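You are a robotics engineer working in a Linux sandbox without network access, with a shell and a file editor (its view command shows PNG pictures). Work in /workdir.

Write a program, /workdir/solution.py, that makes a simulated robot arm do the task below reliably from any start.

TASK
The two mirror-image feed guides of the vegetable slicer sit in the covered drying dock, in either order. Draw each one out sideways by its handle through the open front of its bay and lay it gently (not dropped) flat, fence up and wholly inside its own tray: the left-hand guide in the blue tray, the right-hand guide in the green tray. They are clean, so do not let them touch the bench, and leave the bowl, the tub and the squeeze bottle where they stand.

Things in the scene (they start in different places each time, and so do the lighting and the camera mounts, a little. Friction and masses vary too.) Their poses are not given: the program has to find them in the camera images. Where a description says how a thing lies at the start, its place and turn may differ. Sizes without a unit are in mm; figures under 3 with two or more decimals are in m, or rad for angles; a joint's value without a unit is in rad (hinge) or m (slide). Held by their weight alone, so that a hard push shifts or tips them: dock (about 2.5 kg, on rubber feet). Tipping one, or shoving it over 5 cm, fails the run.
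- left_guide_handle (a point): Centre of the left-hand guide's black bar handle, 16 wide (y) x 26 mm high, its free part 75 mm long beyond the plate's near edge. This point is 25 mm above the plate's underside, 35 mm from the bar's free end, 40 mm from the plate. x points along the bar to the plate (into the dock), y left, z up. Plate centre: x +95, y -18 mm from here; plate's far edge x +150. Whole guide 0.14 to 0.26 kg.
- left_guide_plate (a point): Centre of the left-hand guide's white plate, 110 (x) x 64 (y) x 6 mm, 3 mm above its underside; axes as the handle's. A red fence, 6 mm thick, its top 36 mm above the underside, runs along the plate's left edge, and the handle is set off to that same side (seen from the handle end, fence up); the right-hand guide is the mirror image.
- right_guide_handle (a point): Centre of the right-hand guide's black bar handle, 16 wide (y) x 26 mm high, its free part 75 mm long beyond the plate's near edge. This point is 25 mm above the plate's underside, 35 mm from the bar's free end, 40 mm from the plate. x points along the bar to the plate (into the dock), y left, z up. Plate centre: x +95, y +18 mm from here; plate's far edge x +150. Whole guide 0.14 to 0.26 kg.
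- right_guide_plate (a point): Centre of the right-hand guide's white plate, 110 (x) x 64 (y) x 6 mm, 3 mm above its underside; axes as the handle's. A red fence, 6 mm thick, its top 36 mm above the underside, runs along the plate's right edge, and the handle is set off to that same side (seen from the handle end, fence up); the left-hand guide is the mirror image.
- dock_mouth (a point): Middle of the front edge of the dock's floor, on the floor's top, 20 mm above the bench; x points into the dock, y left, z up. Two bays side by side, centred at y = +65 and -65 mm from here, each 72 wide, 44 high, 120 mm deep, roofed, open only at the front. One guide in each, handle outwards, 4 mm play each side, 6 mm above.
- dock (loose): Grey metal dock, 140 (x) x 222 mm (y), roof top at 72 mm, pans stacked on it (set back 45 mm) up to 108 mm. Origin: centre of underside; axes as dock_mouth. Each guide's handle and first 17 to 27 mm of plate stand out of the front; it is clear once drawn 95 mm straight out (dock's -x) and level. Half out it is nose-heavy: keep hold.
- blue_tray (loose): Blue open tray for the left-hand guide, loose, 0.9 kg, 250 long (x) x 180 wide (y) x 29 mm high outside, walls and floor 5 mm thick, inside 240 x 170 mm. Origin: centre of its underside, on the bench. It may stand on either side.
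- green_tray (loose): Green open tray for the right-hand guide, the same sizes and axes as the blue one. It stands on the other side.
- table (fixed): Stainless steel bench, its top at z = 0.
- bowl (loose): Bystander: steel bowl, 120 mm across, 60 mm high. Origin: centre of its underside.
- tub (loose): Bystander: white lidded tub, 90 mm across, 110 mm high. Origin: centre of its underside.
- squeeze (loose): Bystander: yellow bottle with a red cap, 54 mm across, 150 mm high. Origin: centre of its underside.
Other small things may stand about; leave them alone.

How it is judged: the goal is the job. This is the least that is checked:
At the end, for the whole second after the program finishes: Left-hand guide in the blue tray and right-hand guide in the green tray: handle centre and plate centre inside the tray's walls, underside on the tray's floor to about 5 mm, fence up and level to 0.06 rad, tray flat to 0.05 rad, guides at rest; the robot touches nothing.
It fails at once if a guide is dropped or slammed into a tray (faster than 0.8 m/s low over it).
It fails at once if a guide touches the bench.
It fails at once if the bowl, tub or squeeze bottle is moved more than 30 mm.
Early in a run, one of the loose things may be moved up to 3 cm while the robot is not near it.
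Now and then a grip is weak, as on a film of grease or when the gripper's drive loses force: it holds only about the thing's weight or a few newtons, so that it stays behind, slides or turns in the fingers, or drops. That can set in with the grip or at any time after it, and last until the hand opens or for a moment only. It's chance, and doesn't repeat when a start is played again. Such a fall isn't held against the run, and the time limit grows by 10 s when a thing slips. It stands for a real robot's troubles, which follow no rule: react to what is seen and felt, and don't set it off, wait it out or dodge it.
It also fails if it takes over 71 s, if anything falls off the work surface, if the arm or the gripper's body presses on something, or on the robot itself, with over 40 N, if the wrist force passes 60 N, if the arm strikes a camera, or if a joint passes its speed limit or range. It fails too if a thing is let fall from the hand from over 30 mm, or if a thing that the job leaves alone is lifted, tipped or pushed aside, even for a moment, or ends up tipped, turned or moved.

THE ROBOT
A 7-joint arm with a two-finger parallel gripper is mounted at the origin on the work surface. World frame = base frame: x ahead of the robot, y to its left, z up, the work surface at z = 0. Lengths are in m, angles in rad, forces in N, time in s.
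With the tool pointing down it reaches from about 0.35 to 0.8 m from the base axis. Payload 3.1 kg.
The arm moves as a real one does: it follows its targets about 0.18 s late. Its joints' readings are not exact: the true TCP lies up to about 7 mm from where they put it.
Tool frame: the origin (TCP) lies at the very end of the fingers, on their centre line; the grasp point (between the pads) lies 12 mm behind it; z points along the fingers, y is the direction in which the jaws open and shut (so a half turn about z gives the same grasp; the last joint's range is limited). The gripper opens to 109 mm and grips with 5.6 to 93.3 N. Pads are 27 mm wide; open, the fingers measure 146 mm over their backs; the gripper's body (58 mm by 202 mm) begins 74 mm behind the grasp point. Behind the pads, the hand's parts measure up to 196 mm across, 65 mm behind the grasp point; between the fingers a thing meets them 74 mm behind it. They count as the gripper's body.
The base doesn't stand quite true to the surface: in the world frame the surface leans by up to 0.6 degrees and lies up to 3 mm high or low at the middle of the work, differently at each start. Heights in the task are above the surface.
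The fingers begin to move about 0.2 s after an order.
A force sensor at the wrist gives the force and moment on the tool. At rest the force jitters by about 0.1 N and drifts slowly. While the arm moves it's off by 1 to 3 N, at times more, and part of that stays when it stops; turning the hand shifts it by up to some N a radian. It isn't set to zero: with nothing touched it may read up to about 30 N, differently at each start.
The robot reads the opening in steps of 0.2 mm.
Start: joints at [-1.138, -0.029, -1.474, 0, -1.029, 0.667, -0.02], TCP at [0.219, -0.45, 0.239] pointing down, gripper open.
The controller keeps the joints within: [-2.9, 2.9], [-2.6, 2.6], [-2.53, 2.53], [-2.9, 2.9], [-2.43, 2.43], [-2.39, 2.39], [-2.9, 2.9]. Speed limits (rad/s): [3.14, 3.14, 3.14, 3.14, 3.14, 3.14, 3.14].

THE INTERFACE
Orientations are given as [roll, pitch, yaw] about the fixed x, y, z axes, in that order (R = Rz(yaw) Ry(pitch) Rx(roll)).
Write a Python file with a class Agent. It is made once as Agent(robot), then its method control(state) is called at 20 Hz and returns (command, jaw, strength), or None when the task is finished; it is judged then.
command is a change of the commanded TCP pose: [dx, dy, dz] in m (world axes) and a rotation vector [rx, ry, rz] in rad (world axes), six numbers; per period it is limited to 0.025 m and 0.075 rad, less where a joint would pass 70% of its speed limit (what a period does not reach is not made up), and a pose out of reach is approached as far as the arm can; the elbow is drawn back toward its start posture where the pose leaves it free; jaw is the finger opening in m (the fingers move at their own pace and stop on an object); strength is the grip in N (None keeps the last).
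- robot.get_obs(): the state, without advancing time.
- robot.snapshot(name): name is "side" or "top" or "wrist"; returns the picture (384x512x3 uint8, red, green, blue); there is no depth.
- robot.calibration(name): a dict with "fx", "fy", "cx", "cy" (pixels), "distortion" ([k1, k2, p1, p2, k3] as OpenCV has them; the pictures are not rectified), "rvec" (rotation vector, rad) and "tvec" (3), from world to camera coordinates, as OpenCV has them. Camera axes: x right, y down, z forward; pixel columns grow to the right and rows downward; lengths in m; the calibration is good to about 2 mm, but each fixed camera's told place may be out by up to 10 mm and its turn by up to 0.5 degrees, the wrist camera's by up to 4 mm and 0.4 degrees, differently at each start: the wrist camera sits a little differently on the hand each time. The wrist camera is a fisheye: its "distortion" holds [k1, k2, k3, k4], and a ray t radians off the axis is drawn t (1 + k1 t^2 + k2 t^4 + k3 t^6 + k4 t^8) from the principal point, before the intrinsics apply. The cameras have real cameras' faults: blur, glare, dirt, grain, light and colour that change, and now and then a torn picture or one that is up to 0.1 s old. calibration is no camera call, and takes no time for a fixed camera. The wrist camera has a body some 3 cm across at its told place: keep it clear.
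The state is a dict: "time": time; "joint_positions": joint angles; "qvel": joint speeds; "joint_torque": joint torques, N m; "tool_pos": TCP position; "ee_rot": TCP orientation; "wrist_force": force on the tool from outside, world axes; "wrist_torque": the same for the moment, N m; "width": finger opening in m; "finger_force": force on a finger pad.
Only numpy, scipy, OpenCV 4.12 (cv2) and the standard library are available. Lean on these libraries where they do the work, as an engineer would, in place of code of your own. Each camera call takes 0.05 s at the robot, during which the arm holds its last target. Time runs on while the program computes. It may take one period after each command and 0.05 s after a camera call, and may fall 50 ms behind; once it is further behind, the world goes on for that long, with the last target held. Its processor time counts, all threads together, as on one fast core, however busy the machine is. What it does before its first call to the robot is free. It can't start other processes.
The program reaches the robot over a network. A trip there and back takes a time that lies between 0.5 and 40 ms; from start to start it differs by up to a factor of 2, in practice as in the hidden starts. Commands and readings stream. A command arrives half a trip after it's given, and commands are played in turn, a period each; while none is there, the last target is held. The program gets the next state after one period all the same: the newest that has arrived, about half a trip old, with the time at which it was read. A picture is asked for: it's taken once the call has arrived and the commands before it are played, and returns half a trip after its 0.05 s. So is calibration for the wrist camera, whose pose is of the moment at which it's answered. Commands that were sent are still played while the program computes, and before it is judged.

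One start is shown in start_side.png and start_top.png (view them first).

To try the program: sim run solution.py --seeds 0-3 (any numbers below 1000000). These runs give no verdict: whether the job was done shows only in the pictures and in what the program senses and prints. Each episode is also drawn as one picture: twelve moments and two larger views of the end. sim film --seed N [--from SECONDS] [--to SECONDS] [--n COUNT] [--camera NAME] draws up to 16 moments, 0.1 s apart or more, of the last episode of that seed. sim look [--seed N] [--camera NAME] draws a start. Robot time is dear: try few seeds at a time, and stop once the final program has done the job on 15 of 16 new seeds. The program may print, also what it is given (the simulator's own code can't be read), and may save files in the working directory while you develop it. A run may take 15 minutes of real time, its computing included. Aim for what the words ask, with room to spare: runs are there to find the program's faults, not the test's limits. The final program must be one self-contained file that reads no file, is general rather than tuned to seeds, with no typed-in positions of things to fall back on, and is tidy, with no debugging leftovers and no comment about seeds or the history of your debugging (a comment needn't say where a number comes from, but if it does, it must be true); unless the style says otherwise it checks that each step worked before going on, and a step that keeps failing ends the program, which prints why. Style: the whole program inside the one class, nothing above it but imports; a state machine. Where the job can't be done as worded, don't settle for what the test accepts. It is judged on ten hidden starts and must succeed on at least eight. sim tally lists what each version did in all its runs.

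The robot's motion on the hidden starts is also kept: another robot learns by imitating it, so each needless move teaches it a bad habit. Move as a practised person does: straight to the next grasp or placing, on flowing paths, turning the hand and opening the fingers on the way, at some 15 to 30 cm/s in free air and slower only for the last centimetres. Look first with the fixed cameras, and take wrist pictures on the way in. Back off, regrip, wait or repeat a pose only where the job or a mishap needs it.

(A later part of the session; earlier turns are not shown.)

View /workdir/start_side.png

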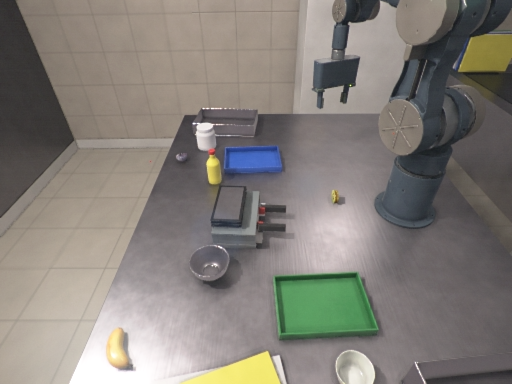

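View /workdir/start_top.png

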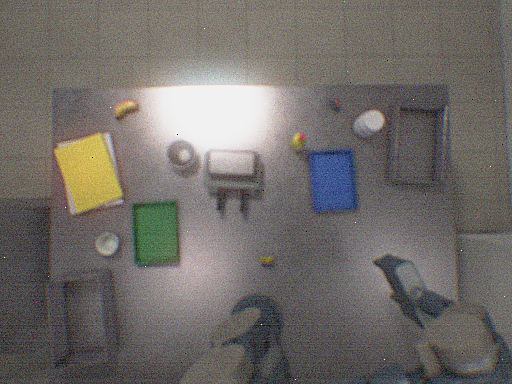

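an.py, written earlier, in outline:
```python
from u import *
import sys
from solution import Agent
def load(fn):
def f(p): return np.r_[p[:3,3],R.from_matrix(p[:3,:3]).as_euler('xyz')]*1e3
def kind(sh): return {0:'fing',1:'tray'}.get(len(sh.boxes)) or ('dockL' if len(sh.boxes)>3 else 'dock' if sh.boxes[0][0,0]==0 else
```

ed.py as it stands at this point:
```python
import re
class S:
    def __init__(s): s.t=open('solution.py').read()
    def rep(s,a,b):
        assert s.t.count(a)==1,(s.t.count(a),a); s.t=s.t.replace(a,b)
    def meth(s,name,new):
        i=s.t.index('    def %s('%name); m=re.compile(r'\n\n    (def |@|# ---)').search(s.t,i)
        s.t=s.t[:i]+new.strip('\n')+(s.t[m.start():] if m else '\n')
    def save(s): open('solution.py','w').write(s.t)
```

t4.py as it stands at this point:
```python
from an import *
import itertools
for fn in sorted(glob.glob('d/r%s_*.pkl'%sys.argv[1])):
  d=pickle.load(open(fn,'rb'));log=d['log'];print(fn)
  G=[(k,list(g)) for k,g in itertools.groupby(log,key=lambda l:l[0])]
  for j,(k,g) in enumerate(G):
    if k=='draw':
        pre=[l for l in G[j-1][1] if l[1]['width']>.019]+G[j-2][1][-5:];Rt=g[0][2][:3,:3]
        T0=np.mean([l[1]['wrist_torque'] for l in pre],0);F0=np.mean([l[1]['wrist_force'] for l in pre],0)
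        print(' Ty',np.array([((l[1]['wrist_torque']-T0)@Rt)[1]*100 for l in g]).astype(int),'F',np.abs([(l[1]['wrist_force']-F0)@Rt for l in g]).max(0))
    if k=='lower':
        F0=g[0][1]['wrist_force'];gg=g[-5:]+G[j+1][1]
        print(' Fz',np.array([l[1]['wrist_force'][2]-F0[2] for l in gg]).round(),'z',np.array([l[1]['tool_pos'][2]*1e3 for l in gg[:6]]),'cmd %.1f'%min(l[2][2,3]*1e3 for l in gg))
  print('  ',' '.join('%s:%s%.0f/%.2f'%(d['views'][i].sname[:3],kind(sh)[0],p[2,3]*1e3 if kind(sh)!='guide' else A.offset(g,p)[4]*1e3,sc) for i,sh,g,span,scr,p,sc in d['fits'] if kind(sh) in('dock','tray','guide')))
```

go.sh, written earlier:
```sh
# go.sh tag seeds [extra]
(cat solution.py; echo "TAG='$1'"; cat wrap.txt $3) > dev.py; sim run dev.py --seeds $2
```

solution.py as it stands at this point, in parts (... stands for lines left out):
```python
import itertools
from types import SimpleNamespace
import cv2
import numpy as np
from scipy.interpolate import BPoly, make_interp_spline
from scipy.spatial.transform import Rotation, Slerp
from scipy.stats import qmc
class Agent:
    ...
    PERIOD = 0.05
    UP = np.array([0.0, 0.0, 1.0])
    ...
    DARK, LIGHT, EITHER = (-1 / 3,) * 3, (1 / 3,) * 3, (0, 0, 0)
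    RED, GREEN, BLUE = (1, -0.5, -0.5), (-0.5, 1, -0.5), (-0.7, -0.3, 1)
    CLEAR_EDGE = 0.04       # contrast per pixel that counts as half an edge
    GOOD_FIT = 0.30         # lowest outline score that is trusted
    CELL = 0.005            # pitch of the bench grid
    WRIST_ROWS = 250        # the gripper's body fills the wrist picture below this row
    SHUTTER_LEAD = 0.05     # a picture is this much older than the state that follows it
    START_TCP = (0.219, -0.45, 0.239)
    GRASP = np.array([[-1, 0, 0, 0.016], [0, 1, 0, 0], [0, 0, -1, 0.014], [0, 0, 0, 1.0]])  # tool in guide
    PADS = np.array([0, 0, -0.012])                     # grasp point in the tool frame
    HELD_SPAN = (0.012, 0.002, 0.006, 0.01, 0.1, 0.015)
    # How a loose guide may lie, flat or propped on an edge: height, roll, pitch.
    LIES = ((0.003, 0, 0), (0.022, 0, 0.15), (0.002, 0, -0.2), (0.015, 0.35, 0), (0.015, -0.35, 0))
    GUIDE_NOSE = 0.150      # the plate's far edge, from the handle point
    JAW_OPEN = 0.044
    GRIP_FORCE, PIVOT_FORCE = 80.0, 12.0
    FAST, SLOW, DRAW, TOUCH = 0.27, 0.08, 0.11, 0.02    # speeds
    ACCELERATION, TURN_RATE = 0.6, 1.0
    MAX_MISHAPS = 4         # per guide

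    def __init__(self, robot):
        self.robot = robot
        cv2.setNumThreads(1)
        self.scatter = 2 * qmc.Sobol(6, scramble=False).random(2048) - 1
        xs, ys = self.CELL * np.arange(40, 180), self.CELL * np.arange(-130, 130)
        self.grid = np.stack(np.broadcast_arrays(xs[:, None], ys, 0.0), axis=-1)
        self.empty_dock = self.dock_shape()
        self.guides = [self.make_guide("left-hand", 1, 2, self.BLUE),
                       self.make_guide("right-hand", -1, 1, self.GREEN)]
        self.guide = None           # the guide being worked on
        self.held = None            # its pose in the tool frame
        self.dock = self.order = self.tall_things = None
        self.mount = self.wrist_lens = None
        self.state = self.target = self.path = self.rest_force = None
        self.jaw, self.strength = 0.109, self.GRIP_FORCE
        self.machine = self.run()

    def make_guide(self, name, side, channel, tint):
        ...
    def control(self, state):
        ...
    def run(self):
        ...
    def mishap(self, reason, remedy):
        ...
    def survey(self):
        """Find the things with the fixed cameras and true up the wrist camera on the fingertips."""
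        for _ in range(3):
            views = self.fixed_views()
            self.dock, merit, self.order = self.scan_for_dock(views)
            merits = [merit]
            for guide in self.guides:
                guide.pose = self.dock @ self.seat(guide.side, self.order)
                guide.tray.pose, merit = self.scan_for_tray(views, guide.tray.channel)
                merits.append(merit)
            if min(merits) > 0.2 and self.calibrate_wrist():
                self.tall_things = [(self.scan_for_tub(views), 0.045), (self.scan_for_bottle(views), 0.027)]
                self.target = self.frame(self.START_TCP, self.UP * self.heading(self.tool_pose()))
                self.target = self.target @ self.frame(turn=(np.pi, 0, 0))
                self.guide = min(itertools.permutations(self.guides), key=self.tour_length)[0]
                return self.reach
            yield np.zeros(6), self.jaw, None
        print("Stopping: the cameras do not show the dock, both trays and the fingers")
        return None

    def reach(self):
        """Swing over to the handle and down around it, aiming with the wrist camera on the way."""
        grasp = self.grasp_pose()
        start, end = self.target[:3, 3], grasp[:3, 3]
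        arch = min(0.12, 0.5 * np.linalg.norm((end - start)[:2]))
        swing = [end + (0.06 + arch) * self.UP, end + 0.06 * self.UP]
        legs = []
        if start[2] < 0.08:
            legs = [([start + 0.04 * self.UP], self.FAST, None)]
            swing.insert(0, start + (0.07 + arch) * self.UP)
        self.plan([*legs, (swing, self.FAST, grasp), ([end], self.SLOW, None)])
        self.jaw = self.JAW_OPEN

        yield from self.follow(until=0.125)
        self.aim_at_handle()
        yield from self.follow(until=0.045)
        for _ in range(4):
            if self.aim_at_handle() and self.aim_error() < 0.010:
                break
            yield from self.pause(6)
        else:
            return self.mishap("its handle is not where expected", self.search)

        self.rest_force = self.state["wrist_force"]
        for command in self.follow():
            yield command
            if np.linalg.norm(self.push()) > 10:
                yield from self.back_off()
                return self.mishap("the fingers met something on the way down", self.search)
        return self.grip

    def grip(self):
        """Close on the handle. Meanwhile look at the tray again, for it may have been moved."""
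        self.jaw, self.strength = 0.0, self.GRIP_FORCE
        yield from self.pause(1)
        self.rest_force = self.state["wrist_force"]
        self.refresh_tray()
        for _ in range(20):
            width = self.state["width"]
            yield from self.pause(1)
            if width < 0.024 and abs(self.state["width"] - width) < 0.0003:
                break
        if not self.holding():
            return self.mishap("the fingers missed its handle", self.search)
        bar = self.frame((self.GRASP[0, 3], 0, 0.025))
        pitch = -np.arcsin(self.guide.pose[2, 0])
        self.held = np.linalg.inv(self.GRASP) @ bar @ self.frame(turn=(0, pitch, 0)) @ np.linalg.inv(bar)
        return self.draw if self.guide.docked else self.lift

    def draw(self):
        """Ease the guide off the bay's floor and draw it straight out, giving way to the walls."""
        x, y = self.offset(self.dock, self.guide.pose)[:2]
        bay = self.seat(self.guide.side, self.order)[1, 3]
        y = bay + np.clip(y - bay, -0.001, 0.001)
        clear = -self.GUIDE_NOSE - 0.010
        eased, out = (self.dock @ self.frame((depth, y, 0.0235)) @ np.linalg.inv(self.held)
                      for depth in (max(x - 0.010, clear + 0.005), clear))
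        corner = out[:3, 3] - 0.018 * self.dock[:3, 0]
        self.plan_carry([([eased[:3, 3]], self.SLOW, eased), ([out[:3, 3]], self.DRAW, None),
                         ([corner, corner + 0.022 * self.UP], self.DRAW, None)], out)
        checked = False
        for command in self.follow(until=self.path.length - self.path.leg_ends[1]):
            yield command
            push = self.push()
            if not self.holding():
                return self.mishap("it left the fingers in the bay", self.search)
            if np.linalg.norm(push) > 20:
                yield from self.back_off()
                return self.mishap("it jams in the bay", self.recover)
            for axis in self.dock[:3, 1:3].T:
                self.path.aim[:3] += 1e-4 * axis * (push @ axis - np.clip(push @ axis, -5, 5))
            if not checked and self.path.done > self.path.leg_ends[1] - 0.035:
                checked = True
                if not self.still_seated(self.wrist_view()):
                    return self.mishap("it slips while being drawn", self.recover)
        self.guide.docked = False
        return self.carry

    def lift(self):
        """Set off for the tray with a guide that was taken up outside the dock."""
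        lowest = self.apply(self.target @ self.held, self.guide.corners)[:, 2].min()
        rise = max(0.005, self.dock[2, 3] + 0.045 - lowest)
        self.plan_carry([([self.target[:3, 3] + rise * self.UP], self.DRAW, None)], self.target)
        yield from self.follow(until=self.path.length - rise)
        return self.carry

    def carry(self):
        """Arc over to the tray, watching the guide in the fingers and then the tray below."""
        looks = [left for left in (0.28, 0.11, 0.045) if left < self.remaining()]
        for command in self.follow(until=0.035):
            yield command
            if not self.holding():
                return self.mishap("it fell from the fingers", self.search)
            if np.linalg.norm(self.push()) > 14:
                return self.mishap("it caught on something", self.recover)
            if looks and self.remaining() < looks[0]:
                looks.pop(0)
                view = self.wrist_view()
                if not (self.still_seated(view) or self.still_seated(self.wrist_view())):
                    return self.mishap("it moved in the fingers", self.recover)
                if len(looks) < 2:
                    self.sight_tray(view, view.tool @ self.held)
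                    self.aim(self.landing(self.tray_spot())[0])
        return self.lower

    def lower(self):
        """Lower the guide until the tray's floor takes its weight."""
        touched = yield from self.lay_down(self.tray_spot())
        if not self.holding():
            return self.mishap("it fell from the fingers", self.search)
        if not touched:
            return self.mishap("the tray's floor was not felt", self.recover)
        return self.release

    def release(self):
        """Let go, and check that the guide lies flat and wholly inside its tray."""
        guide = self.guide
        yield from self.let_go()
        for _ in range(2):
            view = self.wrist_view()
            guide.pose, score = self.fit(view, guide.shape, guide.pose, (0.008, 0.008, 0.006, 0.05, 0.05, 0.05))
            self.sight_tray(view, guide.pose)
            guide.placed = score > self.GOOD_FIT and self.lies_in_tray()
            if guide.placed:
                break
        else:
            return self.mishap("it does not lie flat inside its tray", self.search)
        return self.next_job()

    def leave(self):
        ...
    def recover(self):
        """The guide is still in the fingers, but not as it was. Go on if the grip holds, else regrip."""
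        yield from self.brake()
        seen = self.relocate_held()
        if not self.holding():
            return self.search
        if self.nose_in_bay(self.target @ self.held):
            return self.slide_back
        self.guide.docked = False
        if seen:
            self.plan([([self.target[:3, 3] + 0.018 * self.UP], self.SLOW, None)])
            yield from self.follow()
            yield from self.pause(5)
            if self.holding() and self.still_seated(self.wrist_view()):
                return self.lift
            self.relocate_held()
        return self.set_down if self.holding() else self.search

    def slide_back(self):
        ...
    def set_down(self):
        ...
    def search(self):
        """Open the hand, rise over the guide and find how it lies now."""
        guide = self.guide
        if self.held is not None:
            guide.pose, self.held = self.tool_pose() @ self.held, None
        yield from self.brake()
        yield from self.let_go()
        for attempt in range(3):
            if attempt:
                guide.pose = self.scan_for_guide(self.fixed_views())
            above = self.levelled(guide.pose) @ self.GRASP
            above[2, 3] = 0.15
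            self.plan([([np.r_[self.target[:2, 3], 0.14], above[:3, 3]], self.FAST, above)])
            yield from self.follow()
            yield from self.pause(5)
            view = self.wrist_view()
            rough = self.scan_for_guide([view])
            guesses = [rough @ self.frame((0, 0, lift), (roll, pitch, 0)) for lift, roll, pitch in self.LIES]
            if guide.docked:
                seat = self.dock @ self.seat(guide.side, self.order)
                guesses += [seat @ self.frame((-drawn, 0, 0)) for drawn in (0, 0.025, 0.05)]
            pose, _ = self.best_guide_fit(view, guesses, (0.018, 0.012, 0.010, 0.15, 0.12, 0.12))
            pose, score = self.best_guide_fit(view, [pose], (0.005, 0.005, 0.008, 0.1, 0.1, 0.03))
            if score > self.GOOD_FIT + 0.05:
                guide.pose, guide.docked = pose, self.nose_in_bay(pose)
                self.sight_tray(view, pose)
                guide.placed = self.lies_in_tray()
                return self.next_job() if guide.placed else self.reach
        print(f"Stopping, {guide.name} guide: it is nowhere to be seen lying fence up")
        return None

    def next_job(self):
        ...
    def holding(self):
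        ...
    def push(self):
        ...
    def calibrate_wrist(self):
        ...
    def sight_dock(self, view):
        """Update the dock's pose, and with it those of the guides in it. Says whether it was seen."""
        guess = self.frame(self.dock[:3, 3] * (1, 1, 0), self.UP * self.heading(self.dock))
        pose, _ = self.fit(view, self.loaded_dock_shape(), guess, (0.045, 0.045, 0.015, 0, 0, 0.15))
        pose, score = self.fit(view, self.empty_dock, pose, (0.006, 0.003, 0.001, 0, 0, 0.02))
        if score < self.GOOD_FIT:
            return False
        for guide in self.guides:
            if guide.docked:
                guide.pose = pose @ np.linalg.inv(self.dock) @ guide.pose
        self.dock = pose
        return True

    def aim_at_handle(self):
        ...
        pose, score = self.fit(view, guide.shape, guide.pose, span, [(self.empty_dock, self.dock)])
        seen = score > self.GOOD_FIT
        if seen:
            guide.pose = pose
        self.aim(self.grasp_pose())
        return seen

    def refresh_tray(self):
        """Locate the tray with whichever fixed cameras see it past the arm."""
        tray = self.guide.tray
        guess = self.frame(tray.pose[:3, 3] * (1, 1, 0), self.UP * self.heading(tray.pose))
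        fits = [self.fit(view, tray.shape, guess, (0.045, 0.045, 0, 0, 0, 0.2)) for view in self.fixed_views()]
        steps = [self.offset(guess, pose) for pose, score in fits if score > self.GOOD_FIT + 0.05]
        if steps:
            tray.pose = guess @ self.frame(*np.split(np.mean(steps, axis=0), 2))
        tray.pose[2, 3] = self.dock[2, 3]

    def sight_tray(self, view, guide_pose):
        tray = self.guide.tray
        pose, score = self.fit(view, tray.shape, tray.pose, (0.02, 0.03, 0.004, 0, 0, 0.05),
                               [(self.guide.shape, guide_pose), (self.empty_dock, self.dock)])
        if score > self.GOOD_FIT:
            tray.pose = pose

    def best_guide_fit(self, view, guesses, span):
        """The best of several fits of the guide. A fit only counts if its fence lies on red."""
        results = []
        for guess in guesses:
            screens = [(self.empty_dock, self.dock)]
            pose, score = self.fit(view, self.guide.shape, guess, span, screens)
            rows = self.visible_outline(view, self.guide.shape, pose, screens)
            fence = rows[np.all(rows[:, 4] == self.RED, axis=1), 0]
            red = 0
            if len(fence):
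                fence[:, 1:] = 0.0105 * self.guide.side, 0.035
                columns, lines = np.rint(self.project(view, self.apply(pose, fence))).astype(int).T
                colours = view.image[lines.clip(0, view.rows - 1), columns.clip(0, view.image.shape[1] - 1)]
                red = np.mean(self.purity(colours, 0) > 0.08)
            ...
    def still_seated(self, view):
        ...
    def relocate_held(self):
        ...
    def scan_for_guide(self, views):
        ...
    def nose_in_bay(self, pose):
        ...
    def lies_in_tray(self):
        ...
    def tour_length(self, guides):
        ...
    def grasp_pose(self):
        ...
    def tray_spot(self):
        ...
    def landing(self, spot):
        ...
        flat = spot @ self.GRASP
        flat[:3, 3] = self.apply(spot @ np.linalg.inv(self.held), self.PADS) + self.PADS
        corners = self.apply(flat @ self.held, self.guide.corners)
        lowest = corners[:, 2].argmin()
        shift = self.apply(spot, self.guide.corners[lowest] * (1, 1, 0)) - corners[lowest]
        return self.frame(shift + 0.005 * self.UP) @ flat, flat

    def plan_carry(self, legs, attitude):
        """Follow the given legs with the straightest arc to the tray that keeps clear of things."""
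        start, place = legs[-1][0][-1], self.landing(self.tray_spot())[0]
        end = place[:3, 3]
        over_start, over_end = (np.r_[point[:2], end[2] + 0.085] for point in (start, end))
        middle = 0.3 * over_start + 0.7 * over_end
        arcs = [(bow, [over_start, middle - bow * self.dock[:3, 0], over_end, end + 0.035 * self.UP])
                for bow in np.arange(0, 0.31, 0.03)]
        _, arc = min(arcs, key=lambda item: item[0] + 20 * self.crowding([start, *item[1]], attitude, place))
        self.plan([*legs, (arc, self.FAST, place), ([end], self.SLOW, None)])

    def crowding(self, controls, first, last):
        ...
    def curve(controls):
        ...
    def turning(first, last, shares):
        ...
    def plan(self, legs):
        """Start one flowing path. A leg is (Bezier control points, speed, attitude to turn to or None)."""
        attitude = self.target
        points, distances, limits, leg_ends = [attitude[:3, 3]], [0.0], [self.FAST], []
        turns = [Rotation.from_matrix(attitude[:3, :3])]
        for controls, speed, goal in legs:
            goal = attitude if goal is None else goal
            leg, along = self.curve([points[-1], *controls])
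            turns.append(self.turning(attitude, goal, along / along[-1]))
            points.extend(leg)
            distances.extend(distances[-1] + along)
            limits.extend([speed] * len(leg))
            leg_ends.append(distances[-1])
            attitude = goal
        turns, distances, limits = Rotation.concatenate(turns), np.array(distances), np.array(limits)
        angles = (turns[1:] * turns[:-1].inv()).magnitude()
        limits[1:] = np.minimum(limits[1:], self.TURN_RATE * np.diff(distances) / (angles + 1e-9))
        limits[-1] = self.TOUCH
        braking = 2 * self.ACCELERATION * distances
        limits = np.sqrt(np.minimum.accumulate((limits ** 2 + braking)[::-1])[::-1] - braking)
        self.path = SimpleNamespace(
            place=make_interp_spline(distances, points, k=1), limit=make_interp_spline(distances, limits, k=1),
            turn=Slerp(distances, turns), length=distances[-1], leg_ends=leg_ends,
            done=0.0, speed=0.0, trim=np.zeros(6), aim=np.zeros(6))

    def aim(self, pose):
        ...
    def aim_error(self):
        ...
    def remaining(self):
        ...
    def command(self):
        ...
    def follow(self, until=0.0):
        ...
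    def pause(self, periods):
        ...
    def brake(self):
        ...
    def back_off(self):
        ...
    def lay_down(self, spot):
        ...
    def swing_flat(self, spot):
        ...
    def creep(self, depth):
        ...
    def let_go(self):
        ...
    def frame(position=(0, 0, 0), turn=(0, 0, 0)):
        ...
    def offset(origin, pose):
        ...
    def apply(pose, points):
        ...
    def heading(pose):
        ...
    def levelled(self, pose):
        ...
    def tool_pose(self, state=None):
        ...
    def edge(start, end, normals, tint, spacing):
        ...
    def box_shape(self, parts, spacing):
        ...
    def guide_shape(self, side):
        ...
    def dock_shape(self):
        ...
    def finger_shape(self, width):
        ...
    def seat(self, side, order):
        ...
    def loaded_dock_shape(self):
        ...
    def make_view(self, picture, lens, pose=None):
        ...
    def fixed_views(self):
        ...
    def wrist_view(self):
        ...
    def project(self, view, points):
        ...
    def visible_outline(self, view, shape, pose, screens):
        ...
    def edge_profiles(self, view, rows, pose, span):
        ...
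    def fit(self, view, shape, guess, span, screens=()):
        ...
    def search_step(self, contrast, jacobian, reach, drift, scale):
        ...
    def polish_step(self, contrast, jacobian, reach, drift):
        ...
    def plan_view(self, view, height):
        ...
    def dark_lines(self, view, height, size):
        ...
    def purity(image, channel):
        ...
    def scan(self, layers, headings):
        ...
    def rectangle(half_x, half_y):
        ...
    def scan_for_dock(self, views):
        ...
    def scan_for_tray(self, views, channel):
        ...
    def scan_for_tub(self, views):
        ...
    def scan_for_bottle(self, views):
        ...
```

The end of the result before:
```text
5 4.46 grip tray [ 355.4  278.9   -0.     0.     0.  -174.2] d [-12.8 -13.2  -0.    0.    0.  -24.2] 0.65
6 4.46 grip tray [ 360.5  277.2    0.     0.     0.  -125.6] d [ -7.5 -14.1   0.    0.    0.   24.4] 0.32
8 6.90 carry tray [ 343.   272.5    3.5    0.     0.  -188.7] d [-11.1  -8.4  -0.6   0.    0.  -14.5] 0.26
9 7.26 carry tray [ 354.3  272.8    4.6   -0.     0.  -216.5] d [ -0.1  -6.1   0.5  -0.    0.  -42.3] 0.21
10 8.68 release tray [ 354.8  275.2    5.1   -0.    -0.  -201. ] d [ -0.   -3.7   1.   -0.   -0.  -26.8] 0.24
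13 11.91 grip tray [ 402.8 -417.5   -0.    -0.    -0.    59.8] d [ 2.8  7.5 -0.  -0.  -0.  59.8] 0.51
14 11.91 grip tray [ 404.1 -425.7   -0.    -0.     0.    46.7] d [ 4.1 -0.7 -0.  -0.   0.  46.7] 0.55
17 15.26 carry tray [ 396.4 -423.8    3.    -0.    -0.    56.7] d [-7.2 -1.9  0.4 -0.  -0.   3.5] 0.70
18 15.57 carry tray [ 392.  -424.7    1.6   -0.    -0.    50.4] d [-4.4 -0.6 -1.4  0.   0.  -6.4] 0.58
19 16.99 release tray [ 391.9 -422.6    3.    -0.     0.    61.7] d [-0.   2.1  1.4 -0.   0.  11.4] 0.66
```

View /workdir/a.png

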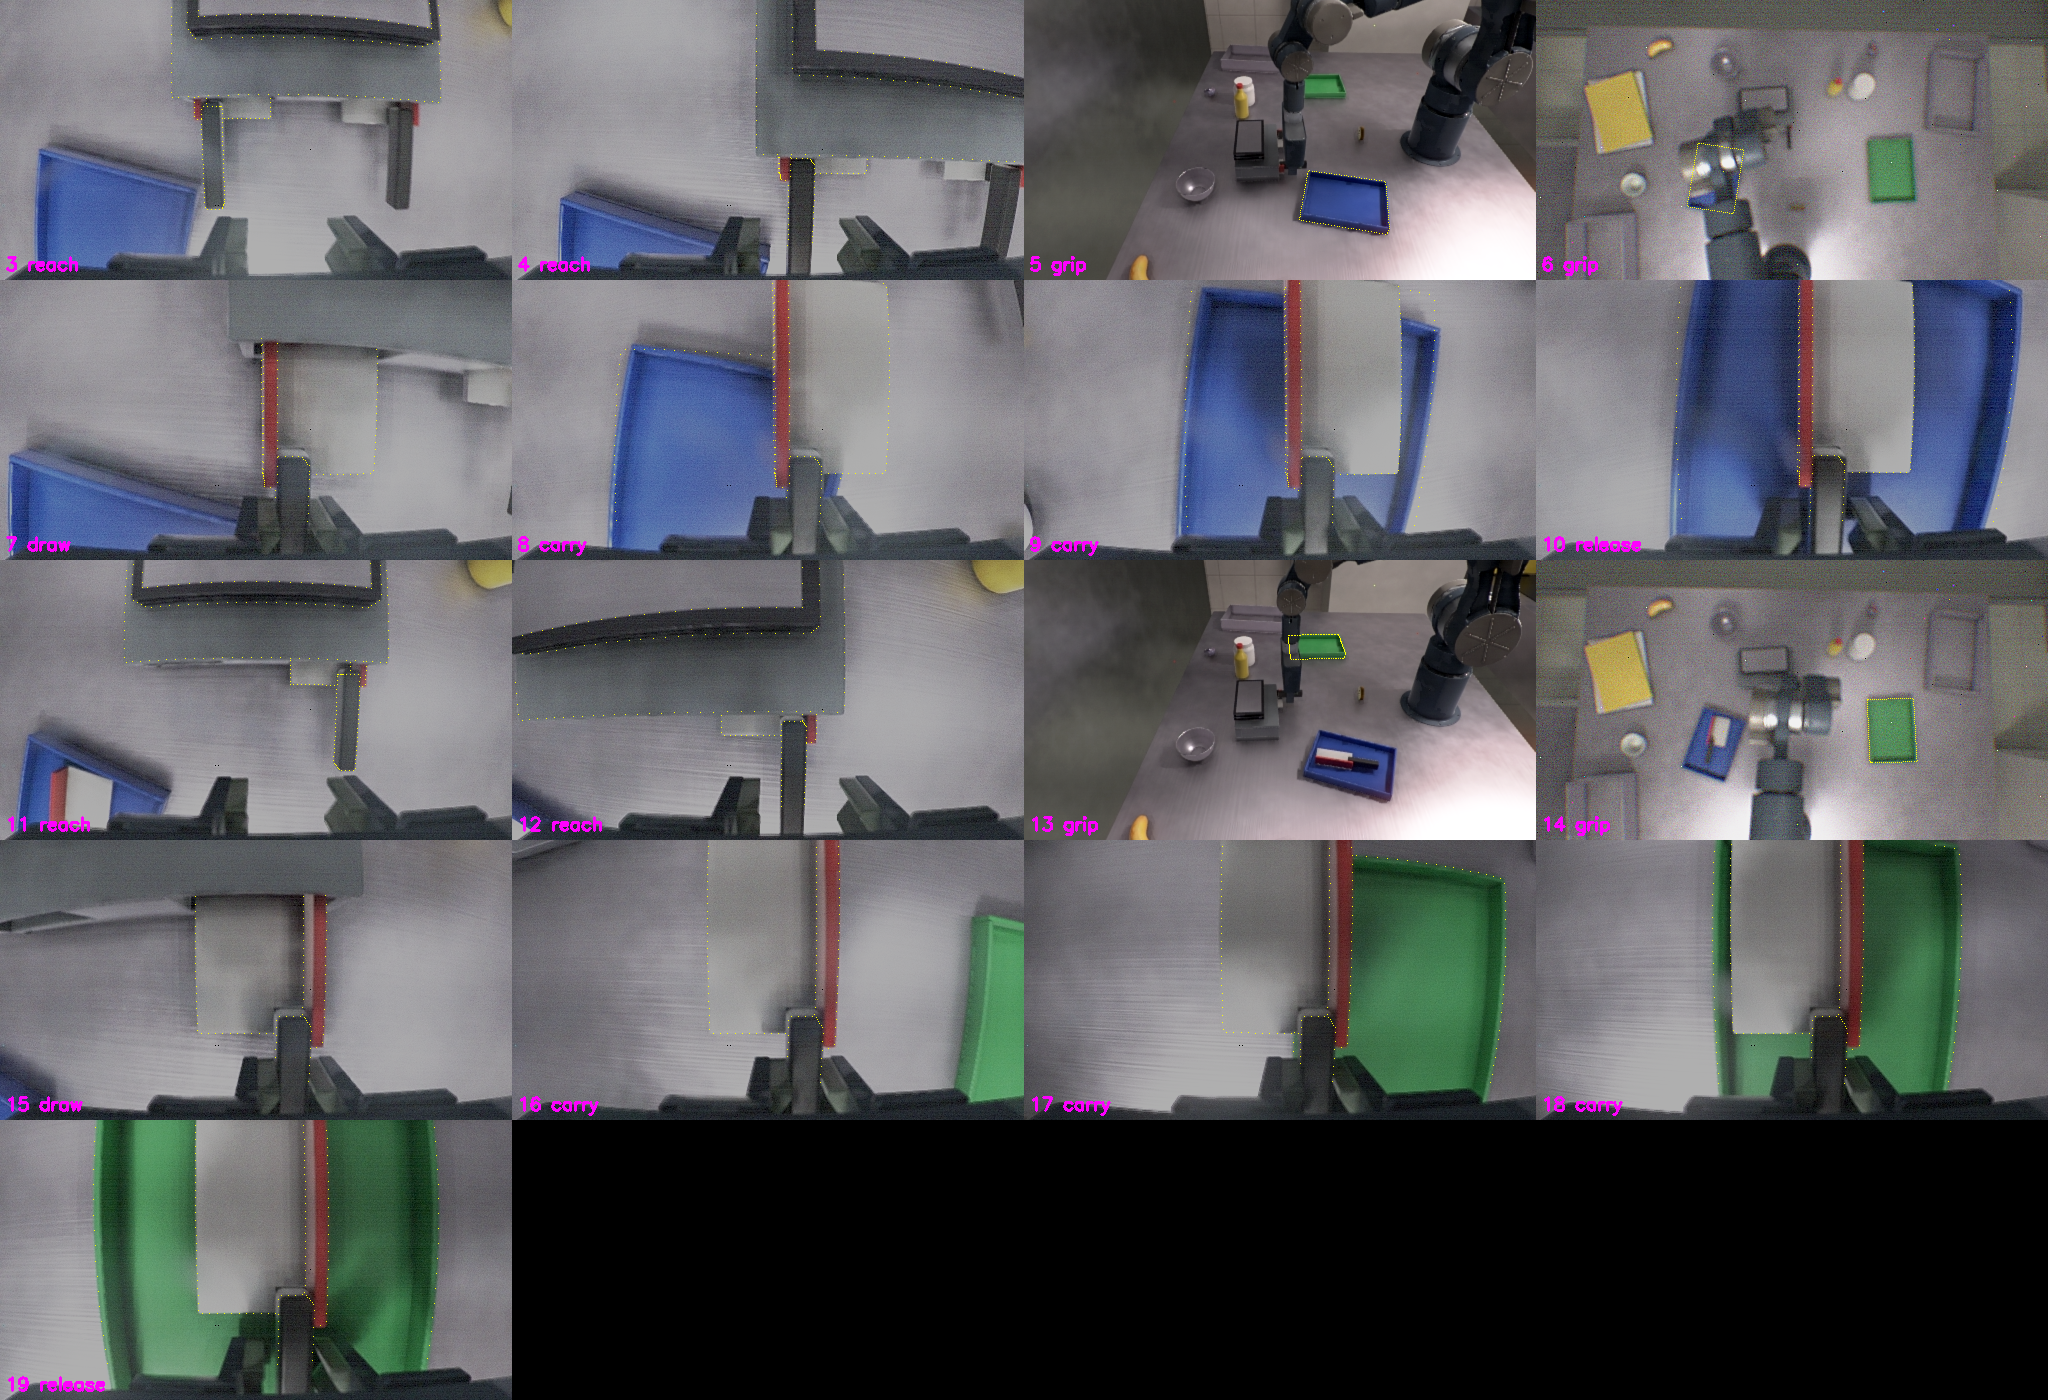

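```bash
cd /workdir; python3 an.py d/rb_6659.pkl l 5.3 7.0; python3 - <<'E'
from an import *
d=load('d/rb_6659.pkl');sh=A.guides[0].tray.shape
for i in (0,1,3,4,5,7,8,9,10,11,13,14):
    p,s=A.fit(d['views'][i],sh,A.frame((.355,.278,0),(0,0,-.2)),(.04,.04,.001,0,0,.2));print(i,d['views'][i].t,f(p),s)
E
sim film --seed 6 --from 2 --to 7.5 --n 12 --camera side
```

```text
5.33 draw [500.2 151.1  40.5] [23.2  1.7 -1.1] F [0. 0. 0.] T [0. 0. 0.] 15.7 80.0
5.38 draw [495.3 151.   41.1] [23.8  2.  -0.6] F [ 0.7 -0.2  0.5] T [-1.   1.1  0.4] 15.7 80.0
5.43 draw [490.  150.7  41.4] [24.   2.2 -0.2] F [ 0.5 -0.1  0.5] T [-1.2  0.9 -0.3] 15.7 80.0
5.48 draw [484.6 150.3  41.6] [24.1  2.3 -0.1] F [ 0.5 -0.6  0.9] T [0.1 2.  0.6] 15.7 80.0
5.53 draw [479.2 149.8  41.7] [24.1  2.3  0. ] F [-0.1  0.   1.3] T [0.8 3.3 1.1] 15.7 80.0
5.58 draw [473.7 149.4  41.7] [24.1  2.3  0.1] F [ 0.3 -0.6  1.2] T [ 0.1  3.5 -0.2] 15.7 80.0
5.69 draw [462.  148.4  42. ] [17.9  1.8  0.3] F [-1.8  0.1  1.2] T [ 0.8 16.4 -0.3] 15.7 80.0
5.74 draw [458.1 148.2  42.1] [19.5  2.   0.4] F [-1.5 -0.   1. ] T [-0.9 17.6 -0.4] 15.7 80.0
5.79 draw [455.7 148.   42.1] [22.6  2.3  0.4] F [ 0.4 -0.5  0.8] T [ 2.8 -8.2 -0. ] 15.7 80.0
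5.84 draw [452.1 147.8  42. ] [24.4  2.6  0.3] F [ 0.7 -0.   0.7] T [ -1.6 -11.1   0.4] 15.7 80.0
5.89 draw [446.7 147.3  41.7] [24.6  2.6  0. ] F [ 0.8 -0.4  0.3] T [-0.9 -3.1  0.9] 15.7 80.0
5.94 draw [440.7 146.6  41.4] [24.   2.3 -0.6] F [-0.5  0.2  0.8] T [2.3 5.8 0. ] 15.7 80.0
5.99 carry [436.4 146.3  41.4] [24.8  2.4 -2.3] F [1.8 0.1 0.4] T [ 19.  -36.7   6.7] 15.7 80.0
6.04 carry [431.4 146.   41.8] [24.1  2.5 -5.5] F [ 2.  -1.   0.4] T [ 24.4 -39.2   4.1] 15.7 80.0
6.09 carry [425.9 145.6  42. ] [ 21.2   2.3 -10. ] F [ 1.  -1.3  1.1] T [ 21.  -33.9   3.4] 15.7 80.0
6.14 carry [419.9 144.9  42.5] [ 16.6   1.8 -14.9] F [ 1.2 -0.5 -0.4] T [ 18.2 -26.1   3.8] 15.7 80.0
6.19 carry [414.1 144.3  43.9] [ 11.1   1.2 -19. ] F [-0.5 -0.4 -0.7] T [ 12.8 -12.4   2.5] 15.7 80.0
6.24 carry [409.2 143.8  46.6] [  6.6   0.  -23.2] F [-0.8 -0.4  0.2] T [11.4  1.9  2.3] 15.7 80.0
6.29 carry [406.2 143.7  50.5] [  5.4  -3.1 -27. ] F [-1.5 -0.3  0.2] T [ 1.3 19.9  0.1] 15.7 80.0
6.34 carry [405.  143.8  55.5] [  7.5  -8.8 -29.4] F [-1.2  0.4  0.2] T [-0.  11.  -0.3] 15.7 80.0
6.39 carry [404.3 144.   61. ] [ 11.5 -16.9 -30.3] F [ 0.3 -0.3  0.5] T [ 6.7 -4.9 -0.5] 15.7 80.0
6.44 carry [402.6 144.8  66.9] [ 15.7 -26.4 -29.6] F [ 0.2 -0.9 -0.1] T [14.2 -0.9  0.6] 15.7 80.0
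6.49 carry [400.4 147.3  73.5] [ 19.9 -35.1 -26.9] F [-0.2 -1.5  0.1] T [23.4  3.   0.5] 15.7 80.0
6.54 carry [398.2 152.4  80.6] [ 24.3 -41.5 -22.7] F [ 0.3 -2.1  0.8] T [19.4 -5.1 -0.1] 15.7 80.0
6.59 carry [395.1 159.7  87.2] [ 27.8 -45.8 -18. ] F [ 0.4 -2.4  0.5] T [ 15.1 -11.1  -0.8] 15.7 80.0
6.64 carry [390.6 168.8  93. ] [ 30.  -48.4 -13.5] F [-0.  -1.7  0.8] T [ 9.3 -8.3 -1.8] 15.7 80.0
6.69 carry [385.  179.   97.6] [ 31.1 -49.9  -9.3] F [ 0.7 -0.3  1.4] T [ 5.3 -3.2 -1.8] 15.7 80.0
6.74 carry [378.9 189.8 101.2] [ 31.6 -50.7  -5.4] F [0.9 0.4 0.7] T [ 3.5 -1.8 -3.4] 15.7 80.0
6.79 carry [372.4 201.1 103.7] [ 31.8 -51.1  -1.6] F [ 0.6 -0.7  2.5] T [ 1.7  0.1 -3.3] 15.7 80.0
6.84 carry [365.7 212.6 105.4] [ 31.8 -51.1   2.5] F [ 0.6 -0.1  2.1] T [ 0.8  0.7 -3. ] 15.7 80.0
6.95 carry [351.1 237.4 106.8] [ 23.3 -37.2   8. ] F [-1.3  3.1  1.9] T [-27.8  23.2  -6.6] 15.7 80.0
7.00 carry [345.8 245.2 106.7] [ 23.1 -38.1  13.7] F [-1.5  0.9  1.4] T [-12.8  17.   -6.7] 15.7 80.0
0 0.0 [ 373.1  287.9   -0.1   -0.    -0.  -169.7] 0.6454100832895237
1 0.0 [ 372.1  283.7   -0.1    0.     0.  -173.5] 0.6523628072373309
3 3.1917 [ 364.5  285.6   -0.1   -0.     0.  -177.9] 0.5098991381769681
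4 3.8083 [ 358.3  280.2   -0.    -0.     0.  -175.1] 0.5994623034437517
5 4.4583 [ 355.3  278.8   -0.1   -0.    -0.  -175.5] 0.6504814487705542
7 5.6417 [ 342.1  272.1   -0.     0.    -0.  -173. ] 0.6008519253801307
8 6.9 [ 339.3  281.5    0.    -0.    -0.  -311.1] 0.4772030983105033
9 7.2583 [ 340.3  281.5    0.2    0.     0.  -310. ] 0.44595837958220064
10 8.675 [ 355.   278.1    0.4    0.     0.  -317.5] 0.6024167570098632
11 10.5917 [ 322.4  278.     0.    -0.    -0.  -313.9] 0.5540777764047251
13 11.9083 [ 337.5  286.1   -0.    -0.    -0.  -311.3] 0.6302306584479992
14 11.9083 [ 337.3  282.4   -0.1   -0.    -0.  -309.2] 0.6180049858019437
picture: /workdir/pics/part_0_6.png
```

```bash
cd /workdir; sim tally | tail -3; python3 - <<'E'
from ed import S
s=S()
s.meth('draw','''
    def draw(self):
        """Draw the guide out, giving way to the bay's walls. Check the grip while the bay still helps."""
        self.plan_carry(*self.draw_legs())
        out = self.path.leg_ends[1]
        moments, checked = [], False
        for command in self.follow(until=self.path.length - out):
            yield command
            push = self.push()
            moments.append((self.state["wrist_torque"] - self.rest_torque) @ self.dock[:3, 1])
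            if not self.holding():
                return self.mishap("it left the fingers in the bay", self.search)
            if np.linalg.norm(push) > 20:
                yield from self.back_off()
                return self.mishap("it jams in the bay", self.recover)
            for axis in self.dock[:3, 1:3].T:
                self.path.aim[:3] += 5e-5 * axis * (push @ axis - np.clip(push @ axis, -5, 5))
            if not checked and self.path.done > out - 0.035:
                checked = True
                nose_drags = len(moments) > 10 and max(moments[-4:]) < 0.02
                if nose_drags or not self.held_view():
                    return self.mishap("the grip does not hold it level", self.recover)
        return self.carry
''')
s.rep("    def plan_carry(self","""    def draw_legs(self):
        \"\"\"Legs that ease the guide off the bay's floor, draw it out and curve up; and the last attitude.

        A tray's rim is higher than the bay's floor. If one is in the way, the handle end rises
        as the guide comes out, while the nose keeps its height.
        \"\"\"
        x, y = self.offset(self.dock, self.guide.pose)[:2]
        bay = self.seat(self.guide.side, self.order)[1, 3]
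        y = bay + np.clip(y - bay, -0.001, 0.001)
        rims = np.vstack([self.apply(np.linalg.inv(self.dock) @ guide.tray.pose, guide.tray.shape.edges[:, 0])
                          for guide in self.guides])
        lane = np.abs(rims[:, :2] - (-0.07, y - 0.018 * self.guide.side)) < (0.08, 0.050)
        pitch = 0.13 if lane.all(axis=1).any() else 0
        from_nose = self.frame((-self.GUIDE_NOSE, 0, 0)) @ np.linalg.inv(self.held)
        eased = self.dock @ self.frame((max(x + self.GUIDE_NOSE - 0.010, 0), y, 0.0235)) @ from_nose
        out = self.dock @ self.frame((-0.010, y, 0.0235), (0, pitch, 0)) @ from_nose
        slide = np.linspace(eased[:3, 3], out[:3, 3], 5)[1:]
        slide[0, 2], slide[1:, 2] = eased[2, 3], out[2, 3]
        corner = out[:3, 3] - 0.018 * self.dock[:3, 0]
        return [([eased[:3, 3]], self.SLOW, eased), (slide, self.DRAW, out),
                ([corner, corner + 0.022 * self.UP], self.DRAW, None)], out

    def plan_carry(self""")
s.meth('carry','''
    def carry(self):
        """Arc over to the tray, watching the guide in the fingers and then the tray below."""
        looks = [0.28, 0.11, 0.045] if self.remaining() > 0.32 else [0.11, 0.045]
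        for command in self.follow(until=0.035):
            yield command
            self.guide.docked &= self.nose_in_bay(self.tool_pose() @ self.held)
            if not self.holding():
                return self.mishap("it fell from the fingers", self.search)
            if np.linalg.norm(self.push()) > 14:
                yield from self.back_off()
                return self.mishap("it caught on something", self.recover)
            if looks and self.remaining() < looks[0]:
                looks.pop(0)
                view = self.held_view()
                if not view:
                    return self.mishap("it moved in the fingers", self.recover)
                if len(looks) < 2:
                    if not self.sight_tray(view, view.tool @ self.held) and looks:
                        self.refresh_tray(["side"])
                        self.sight_tray(view, view.tool @ self.held)
                    self.aim(self.landing(self.tray_spot())[0])
        return self.lower
''')
s.rep("""            return self.mishap("the tray's floor was not felt", self.recover)
""","""            return self.mishap("the tray's floor was not felt", self.recover)
        if self.target[2, 3] > self.landing(self.tray_spot())[0][2, 3] + 0.010:
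            return self.mishap("it came down on the tray's rim", self.recover)
""")
s.meth('refresh_tray','''
    def refresh_tray(self, cameras=("side", "top")):
        """Locate the tray with the fixed cameras that see it past the arm, trued up on the dock."""
        tray = self.guide.tray
        guess, steps = self.on_bench(tray.pose), []
        for view in self.fixed_views(cameras):
            pose, score = self.fit(view, tray.shape, guess, (0.045, 0.045, 0, 0, 0, 0.2))
            if score > self.GOOD_FIT + 0.08:
                steps.append(self.offset(guess, pose))
        if steps:
            tray.pose = guess @ self.frame(*np.split(np.mean(steps, axis=0), 2))
        tray.pose[2, 3] = self.dock[2, 3]
'''.replace(", trued up on the dock",""))
s.meth('sight_tray','''
    def sight_tray(self, view, guide_pose):
        """Update the tray's pose from a wrist picture. Says whether that also showed an end wall."""
        tray, screens = self.guide.tray, [(self.guide.shape, guide_pose), (self.empty_dock, self.dock)]
        pose, score = self.fit(view, tray.shape, tray.pose, (0.03, 0.04, 0.003, 0, 0, 0.17), screens)
        if score < self.GOOD_FIT + 0.08:
            return False
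        pose[2, 3] = 0.5 * (pose[2, 3] + tray.pose[2, 3])
        tray.pose = pose
        rows = self.visible_outline(view, tray.shape, pose, screens)
        ends = rows[np.abs(rows[:, 1, 1]) > 0.5]
        if len(ends) < 5:
            return False
        contrast, _, _ = self.edge_profiles(view, ends, pose, np.zeros(6))
        return np.median(contrast.max(axis=1)) > self.CLEAR_EDGE
''')
s.meth('still_seated','''
    def held_view(self):
        """A wrist view that shows the guide sitting in the fingers as it did, or None after two tries."""
        for _ in range(2):
            view = self.wrist_view()
            pose, score = self.best_guide_fit(view, [view.tool @ self.held], self.HELD_SPAN)
            change = self.offset(view.tool @ self.held, pose)
            if score > 0.8 * self.GOOD_FIT and abs(change[0]) < 0.006 and -0.11 < change[4] < 0.06:
                return view
        return None
''')
s.rep("self.holding() and self.still_seated(self.wrist_view()):\n","self.holding() and self.held_view():\n                self.refresh_tray()\n")
s.rep("""        lowest = self.apply(self.target @ self.held, self.guide.corners)[:, 2].min()
""","""        self.rest_force, self.strength = self.state["wrist_force"], self.GRIP_FORCE
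        lowest = self.apply(self.target @ self.held, self.guide.corners)[:, 2].min()
""")
s.meth('fixed_views','''
    def fixed_views(self, cameras=("side", "top")):
        return [self.make_view(self.robot.snapshot(name), self.robot.calibration(name)) for name in cameras]
''')
s.meth('levelled','''
    def on_bench(self, pose):
        """The pose levelled and dropped to z = 0."""
        return self.frame(pose[:3, 3] * (1, 1, 0), self.UP * self.heading(pose))
''')
s.rep("self.levelled(","self.on_bench(")
s.rep("guess = self.frame(self.dock[:3, 3] * (1, 1, 0), self.UP * self.heading(self.dock))","guess = self.on_bench(self.dock)")
s.rep("""        self.rest_force = self.state["wrist_force"]
        self.refresh_tray()
        for _ in range(20):
            width = self.state["width"]
""","""        free = [self.state]
        self.refresh_tray()
        for _ in range(20):
            width = self.state["width"]
            if width > 0.022:
                free.append(self.state)
""")
s.rep("""        if not self.holding():
            return self.mishap("the fingers missed""","""        self.rest_force = np.mean([state["wrist_force"] for state in free], axis=0)
        self.rest_torque = np.mean([state["wrist_torque"] for state in free], axis=0)
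        if not self.holding():
            return self.mishap("the fingers missed""")
s.rep("self.path = self.rest_force = None","self.path = self.rest_force = self.rest_torque = None")
s.rep("0.27, 0.08, 0.11, 0.02 ","0.27, 0.08, 0.11, 0.012")
s.rep("limits[-1] = self.TOUCH","limits = np.minimum(limits, self.TOUCH + 8 * (distances[-1] - distances))")
s.meth('back_off','''
    def back_off(self, rise=0.0):
        """Take the target, which runs ahead of the arm, back to where the arm was stopped."""
        self.plan([([self.state["tool_pos"] + rise * self.UP], self.FAST, None)])
        while self.remaining() > 0:
            self.path.done = min(self.path.done + 0.015, self.path.length)
            yield self.command()
''')
s.rep("""                yield from self.back_off()
                return True""","""                yield from self.back_off(0.0007)
                return True""")
s.save()
E
cat > inj.txt <<'E'
    # fault injection for testing the recovery states
    phase=0
    def inject(s,c):
        kind,where,dist,dur=PLAN[int(abs(s.log[0][1]['wrist_force'][0])*1000)] if s.log else (0,0,0,0)
        t=s.state['time']
        if s.phase==0 and s.sname==where and (s.path.done>dist if dist>=0 else s.remaining()<-dist): s.phase=1;s.t0=t;s.msgs.append('[%s@%.1f]'%(kind,t))
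        if s.phase==1:
            if t>s.t0+dur or c[1]>.02: s.phase=2
            else: return (c[0],c[1],5.6) if kind=='weak' else (c[0],.022,c[2])
        return c
E
(cat inj.txt; echo "PLAN={477:('weak','grip',0,99),5876:('weak','carry',.2,99),14508:('drop','carry',.2,.4),2976:('weak','carry',.2,.25),6659:(0,0,0,0)}") > i1.txt; bash go.sh c 2-6 i1.txt; python3 t4.py c | cut -c1-400
```

```text
version 3, dev.py: 2 runs, on seeds 0-1; peak wrist force 9 N, highest fall 0 mm, largest shift of a thing to be left alone 0 mm
version 4, dev.py: 8 runs, on seeds 2-9; peak wrist force 23 N, highest fall 0 mm, largest shift of a thing to be left alone 0 mm
The program as it stands hasn't run.
seed 2: ran (26.86 s, 1.76 s of it while the program computed)
  peaks (forces smoothed over 0.04 s; joint_speed as a share of its limit): {'wrist_N': 38.18, 'joint_speed': 0.61}
  printed:
    Recovering, left-hand guide: it fell from the fingers
    Recovering, right-hand guide: its handle is not where expected
    Recovering, right-hand guide: the fingers met something on the way down
    Stopping, right-hand guide: it is nowhere to be seen lying fence up
    d/rc_477.pkl survey@0.0 reach@0.6 grip@4.2 [weak@4.2] draw@4.7 carry@5.7 search@6.7 reach@8.6 grip@10.6 lift@11.1 carry@11.6 lower@12.8 release@13.9 reach@14.3 search@17.9 reach@19.1 search@21.1
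seed 3: ran (19.15 s, 0.41 s of it while the program computed)
  peaks (forces smoothed over 0.04 s; joint_speed as a share of its limit): {'wrist_N': 11.93, 'joint_speed': 0.36}
  printed:
    Both guides lie in their trays
    d/rc_5876.pkl survey@0.0 reach@0.5 grip@4.2 draw@4.6 carry@5.7 [weak@6.3] lower@7.1 release@8.3 reach@8.7 grip@11.6 draw@12.1 carry@13.1 lower@15.4 release@16.5 leave@16.9
seed 4: ran (25.78 s, 0.68 s of it while the program computed)
  peaks (forces smoothed over 0.04 s; joint_speed as a share of its limit): {'wrist_N': 10.42, 'joint_speed': 0.36}
  printed:
    Recovering, left-hand guide: it moved in the fingers
    Both guides lie in their trays
    d/rc_14508.pkl survey@0.0 reach@0.5 grip@4.0 draw@4.5 carry@5.6 [drop@6.2] recover@6.8 search@7.2 reach@8.8 grip@11.0 lift@11.5 carry@12.0 lower@13.7 release@14.9 reach@15.3 grip@18.5 draw@18.9 carry@20.0 lower@22.1 release@23.2 leave@23.5
seed 5: ran (19.38 s, 0.38 s of it while the program computed)
  peaks (forces smoothed over 0.04 s; joint_speed as a share of its limit): {'wrist_N': 9.49, 'joint_speed': 0.22}
  printed:
    Both guides lie in their trays
    d/rc_2976.pkl survey@0.0 reach@0.5 grip@3.9 draw@4.3 carry@5.3 [weak@6.0] lower@7.8 release@8.3 reach@8.7 grip@11.5 draw@11.9 carry@13.0 lower@15.2 release@16.8 leave@17.1
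seed 6: ran (19.64 s, 0.28 s of it while the program computed)
  peaks (forces smoothed over 0.04 s; joint_speed as a share of its limit): {'wrist_N': 12.18, 'joint_speed': 0.42}
  printed:
    Both guides lie in their trays
    d/rc_6659.pkl survey@0.0 reach@0.5 grip@4.5 draw@5.0 carry@6.1 lower@7.5 release@8.4 reach@8.8 grip@12.1 draw@12.5 carry@13.6 lower@15.9 release@17.0 leave@17.4
seed 2 drawn, picture: /workdir/pics/film_28_2.png
seed 3 drawn, picture: /workdir/pics/film_28_3.png
seed 4 drawn, picture: /workdir/pics/film_28_4.png
seed 5 drawn, picture: /workdir/pics/film_28_5.png
seed 6 drawn, picture: /workdir/pics/film_28_6.png
5 run
d/rc_14508.pkl
 Ty [  5   5  12  -1 -56 -38 -15   0  12  13  12  10  11  12  13  29  26   0  -2   6] F [3.4 0.9 6.7]
 Fz [ 2.  2.  2.  2. 10.  6.  9. 11. 10. 10.  4.] z [24.9 24.2 23.5 22.9 22.4 22.5] cmd 20.6
 Ty [ -4  -1   2 -10 -66 -44 -16  -1  13  14  12  10  11  13  14  30  28   0  -1   8] F [3.5 0.7 6.2]
 Fz [ 1.  1.  1.  1.  9. 11. 14. 13. 12.  9.  2.] z [27.  26.3 25.5 24.8 24.2 24.3] cmd 22.3
   rea:d0/0.48 rea:g0/0.59 rea:d3/0.55 rea:g0/0.61 gri:t-0/0.54 gri:t-0/0.62 dra:g-5/0.55 car:g46/0.06 car:g-79/0.08 rec:g-90/0.12 rec:g-67/0.08 rec:g-20/0.09 rec:g-8/0.04 rec:g9/0.09 rec:g-1/0.03 rec:g-9/0.09 rec:g12/0.04 rec:g2/0.05 rec:g-7/0.05 rec:g-50/0.09 rec:g-4/0.04 rec:g2/0.06 rec:g15/0.04 rec:g10/0.05 rec:g3/0.04 rec:g-5/0.07 rec:g3/0.04 rec:g-37/0.12 sea:g26/0.73 sea:g45/0.60 sea:g188/0
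d/rc_2976.pkl
 Ty [  0  -2  -2 -15 -48 -17  -3   9   6   5   7   7   8   9  21  19  -1  -4   4] F [2.6 1.  5.3]
 Fz [2. 1. 1. 1. 7. 9. 7. 7. 5. 4. 4.] z [41.7 37.1 32.8 29.3 26.8 26.2] cmd 23.0
 Ty [  2   0   0 -13 -50 -26  -8  12  13  11  11  11  12  13  27  28   1  -1   7] F [3.2 0.8 5.4]
 Fz [ 1.  1.  1.  1.  5. 12. 14. 13. 11.  9.  4.] z [21.7 21.1 20.5 19.9 19.7 19.6] cmd 17.6
   rea:d-1/0.52 rea:g-0/0.62 rea:d1/0.49 rea:g0/0.74 gri:t-0/0.61 gri:t-0/0.50 dra:g-16/0.66 car:g-33/0.58 car:g-31/0.59 car:t1/0.74 car:g-18/0.63 car:t-1/0.68 rel:g-16/0.68 rel:t-1/0.69 rea:d6/0.58 rea:g0/0.60 rea:d4/0.52 rea:g0/0.65 gri:t-0/0.57 gri:t-0/0.65 dra:g7/0.60 car:g-12/0.51 car:g-23/0.56 car:t4/0.62 car:t-0/0.69 car:t4/0.62 car:g-22/0.67 car:t4/0.42 rel:g-3/0.70 rel:t4/0.33
d/rc_477.pkl
 Ty [  2   0   3  -3 -46 -13  13  11   6   4   7   8   9   9  21  26   0  -3   4] F [2.  1.1 3. ]
 Fz [ 1.  1.  2.  3. 13. 15. 18. 16. 13.  8.  3.  3.] z [25.8 25.1 24.3 24.2 24.1 24. ] cmd 20.8
   rea:d-0/0.53 rea:g-0/0.60 rea:d2/0.53 rea:g0/0.69 gri:t-0/0.64 gri:t-0/0.67 dra:g20/0.63 sea:g-17/0.56 sea:g-7/0.50 sea:g61/0.53 sea:g-41/0.50 sea:g20/0.36 sea:g-5/0.56 sea:t2/0.60 rea:g-0/0.55 rea:g4/0.58 gri:t-0/0.65 gri:t-0/0.61 car:g2/0.60 car:t2/0.71 car:t-0/0.63 car:t2/0.50 car:g11/0.71 car:t3/0.73 rel:g8/0.70 rel:t3/0.77 rea:d2/0.13 rea:d-0/0.13 rea:d1/0.14 rea:d-1/0.14 rea:d-7/0.13 sea:
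d/rc_5876.pkl
 Ty [  1  -1  -1 -17 -48 -20  -5  11  10   8   8   9  10  10  11  24  24   0   0   5] F [2.8 1.5 5.3]
 Fz [ 1.  1.  1.  2.  8.  9. 11. 13. 11.  7.  1.] z [19.6 19.  18.3 17.6 17.5 17.2] cmd 15.3
 Ty [  0  -1  -2 -15 -48 -14   0   9   6   5   7   8   9   9  24  20  -2  -3   5] F [3.  0.7 5.3]
 Fz [2. 1. 2. 2. 5. 6. 9. 9. 8. 8. 3.] z [21.  20.2 19.5 18.8 18.3 18.1] cmd 16.4
   rea:d-2/0.47 rea:g0/0.62 rea:d-0/0.57 rea:g0/0.64 gri:t-0/0.52 gri:t-0/0.52 dra:g-8/0.63 car:g25/0.35 car:t-0/0.62 car:g31/0.44 car:t-2/0.60 rel:g-12/0.72 rel:t-2/0.75 rea:d-2/0.54 rea:g-0/0.48 rea:d-0/0.58 rea:g0/0.61 gri:t-0/0.69 gri:t-0/0.64 dra:g-21/0.56 car:g-12/0.53 car:g-40/0.62 car:t-0/0.67 car:g-33/0.67 car:t-1/0.69 rel:g-8/0.72 rel:t-1/0.74
d/rc_6659.pkl
 Ty [  1   4   7   0 -49 -26 -12  10  20  13   6   1   2   5  11  -4  -8  -8 -16 -23 -11] F [2.7 0.8 5.5]
 Fz [ 1.  1.  1.  2.  5. 14. 16. 15. 14. 12.  3.] z [29.4 28.8 28.1 27.4 26.9 26.9] cmd 24.7
 Ty [  0   0   0  -9 -50 -24  -7  11  10   9   9  10  10  11  11  23  24   1  -1   6] F [2.7 0.9 5.5]
 Fz [ 2.  2.  2.  2. 11. 10. 12. 11. 11. 10.  4.] z [25.3 24.5 23.7 23.  22.4 22.5] cmd 20.5
   rea:d2/0.41 rea:g0/0.47 rea:d7/0.57 rea:g0/0.59 gri:t-0/0.65 gri:t-0/0.33 dra:g37/0.45 car:g21/0.40 car:t7/0.65 car:g9/0.63 car:t6/0.68 rel:g4/0.62 rel:t5/0.76 rea:d1/0.48 rea:g-0/0.50 rea:d3/0.54 rea:g0/0.67 gri:t-0/0.50 gri:t-0/0.59 dra:g-1/0.49 car:g-30/0.37 car:g-21/0.35 car:t3/0.67 car:g-25/0.58 car:t3/0.59 rel:g-1/0.58 rel:t3/0.67
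```

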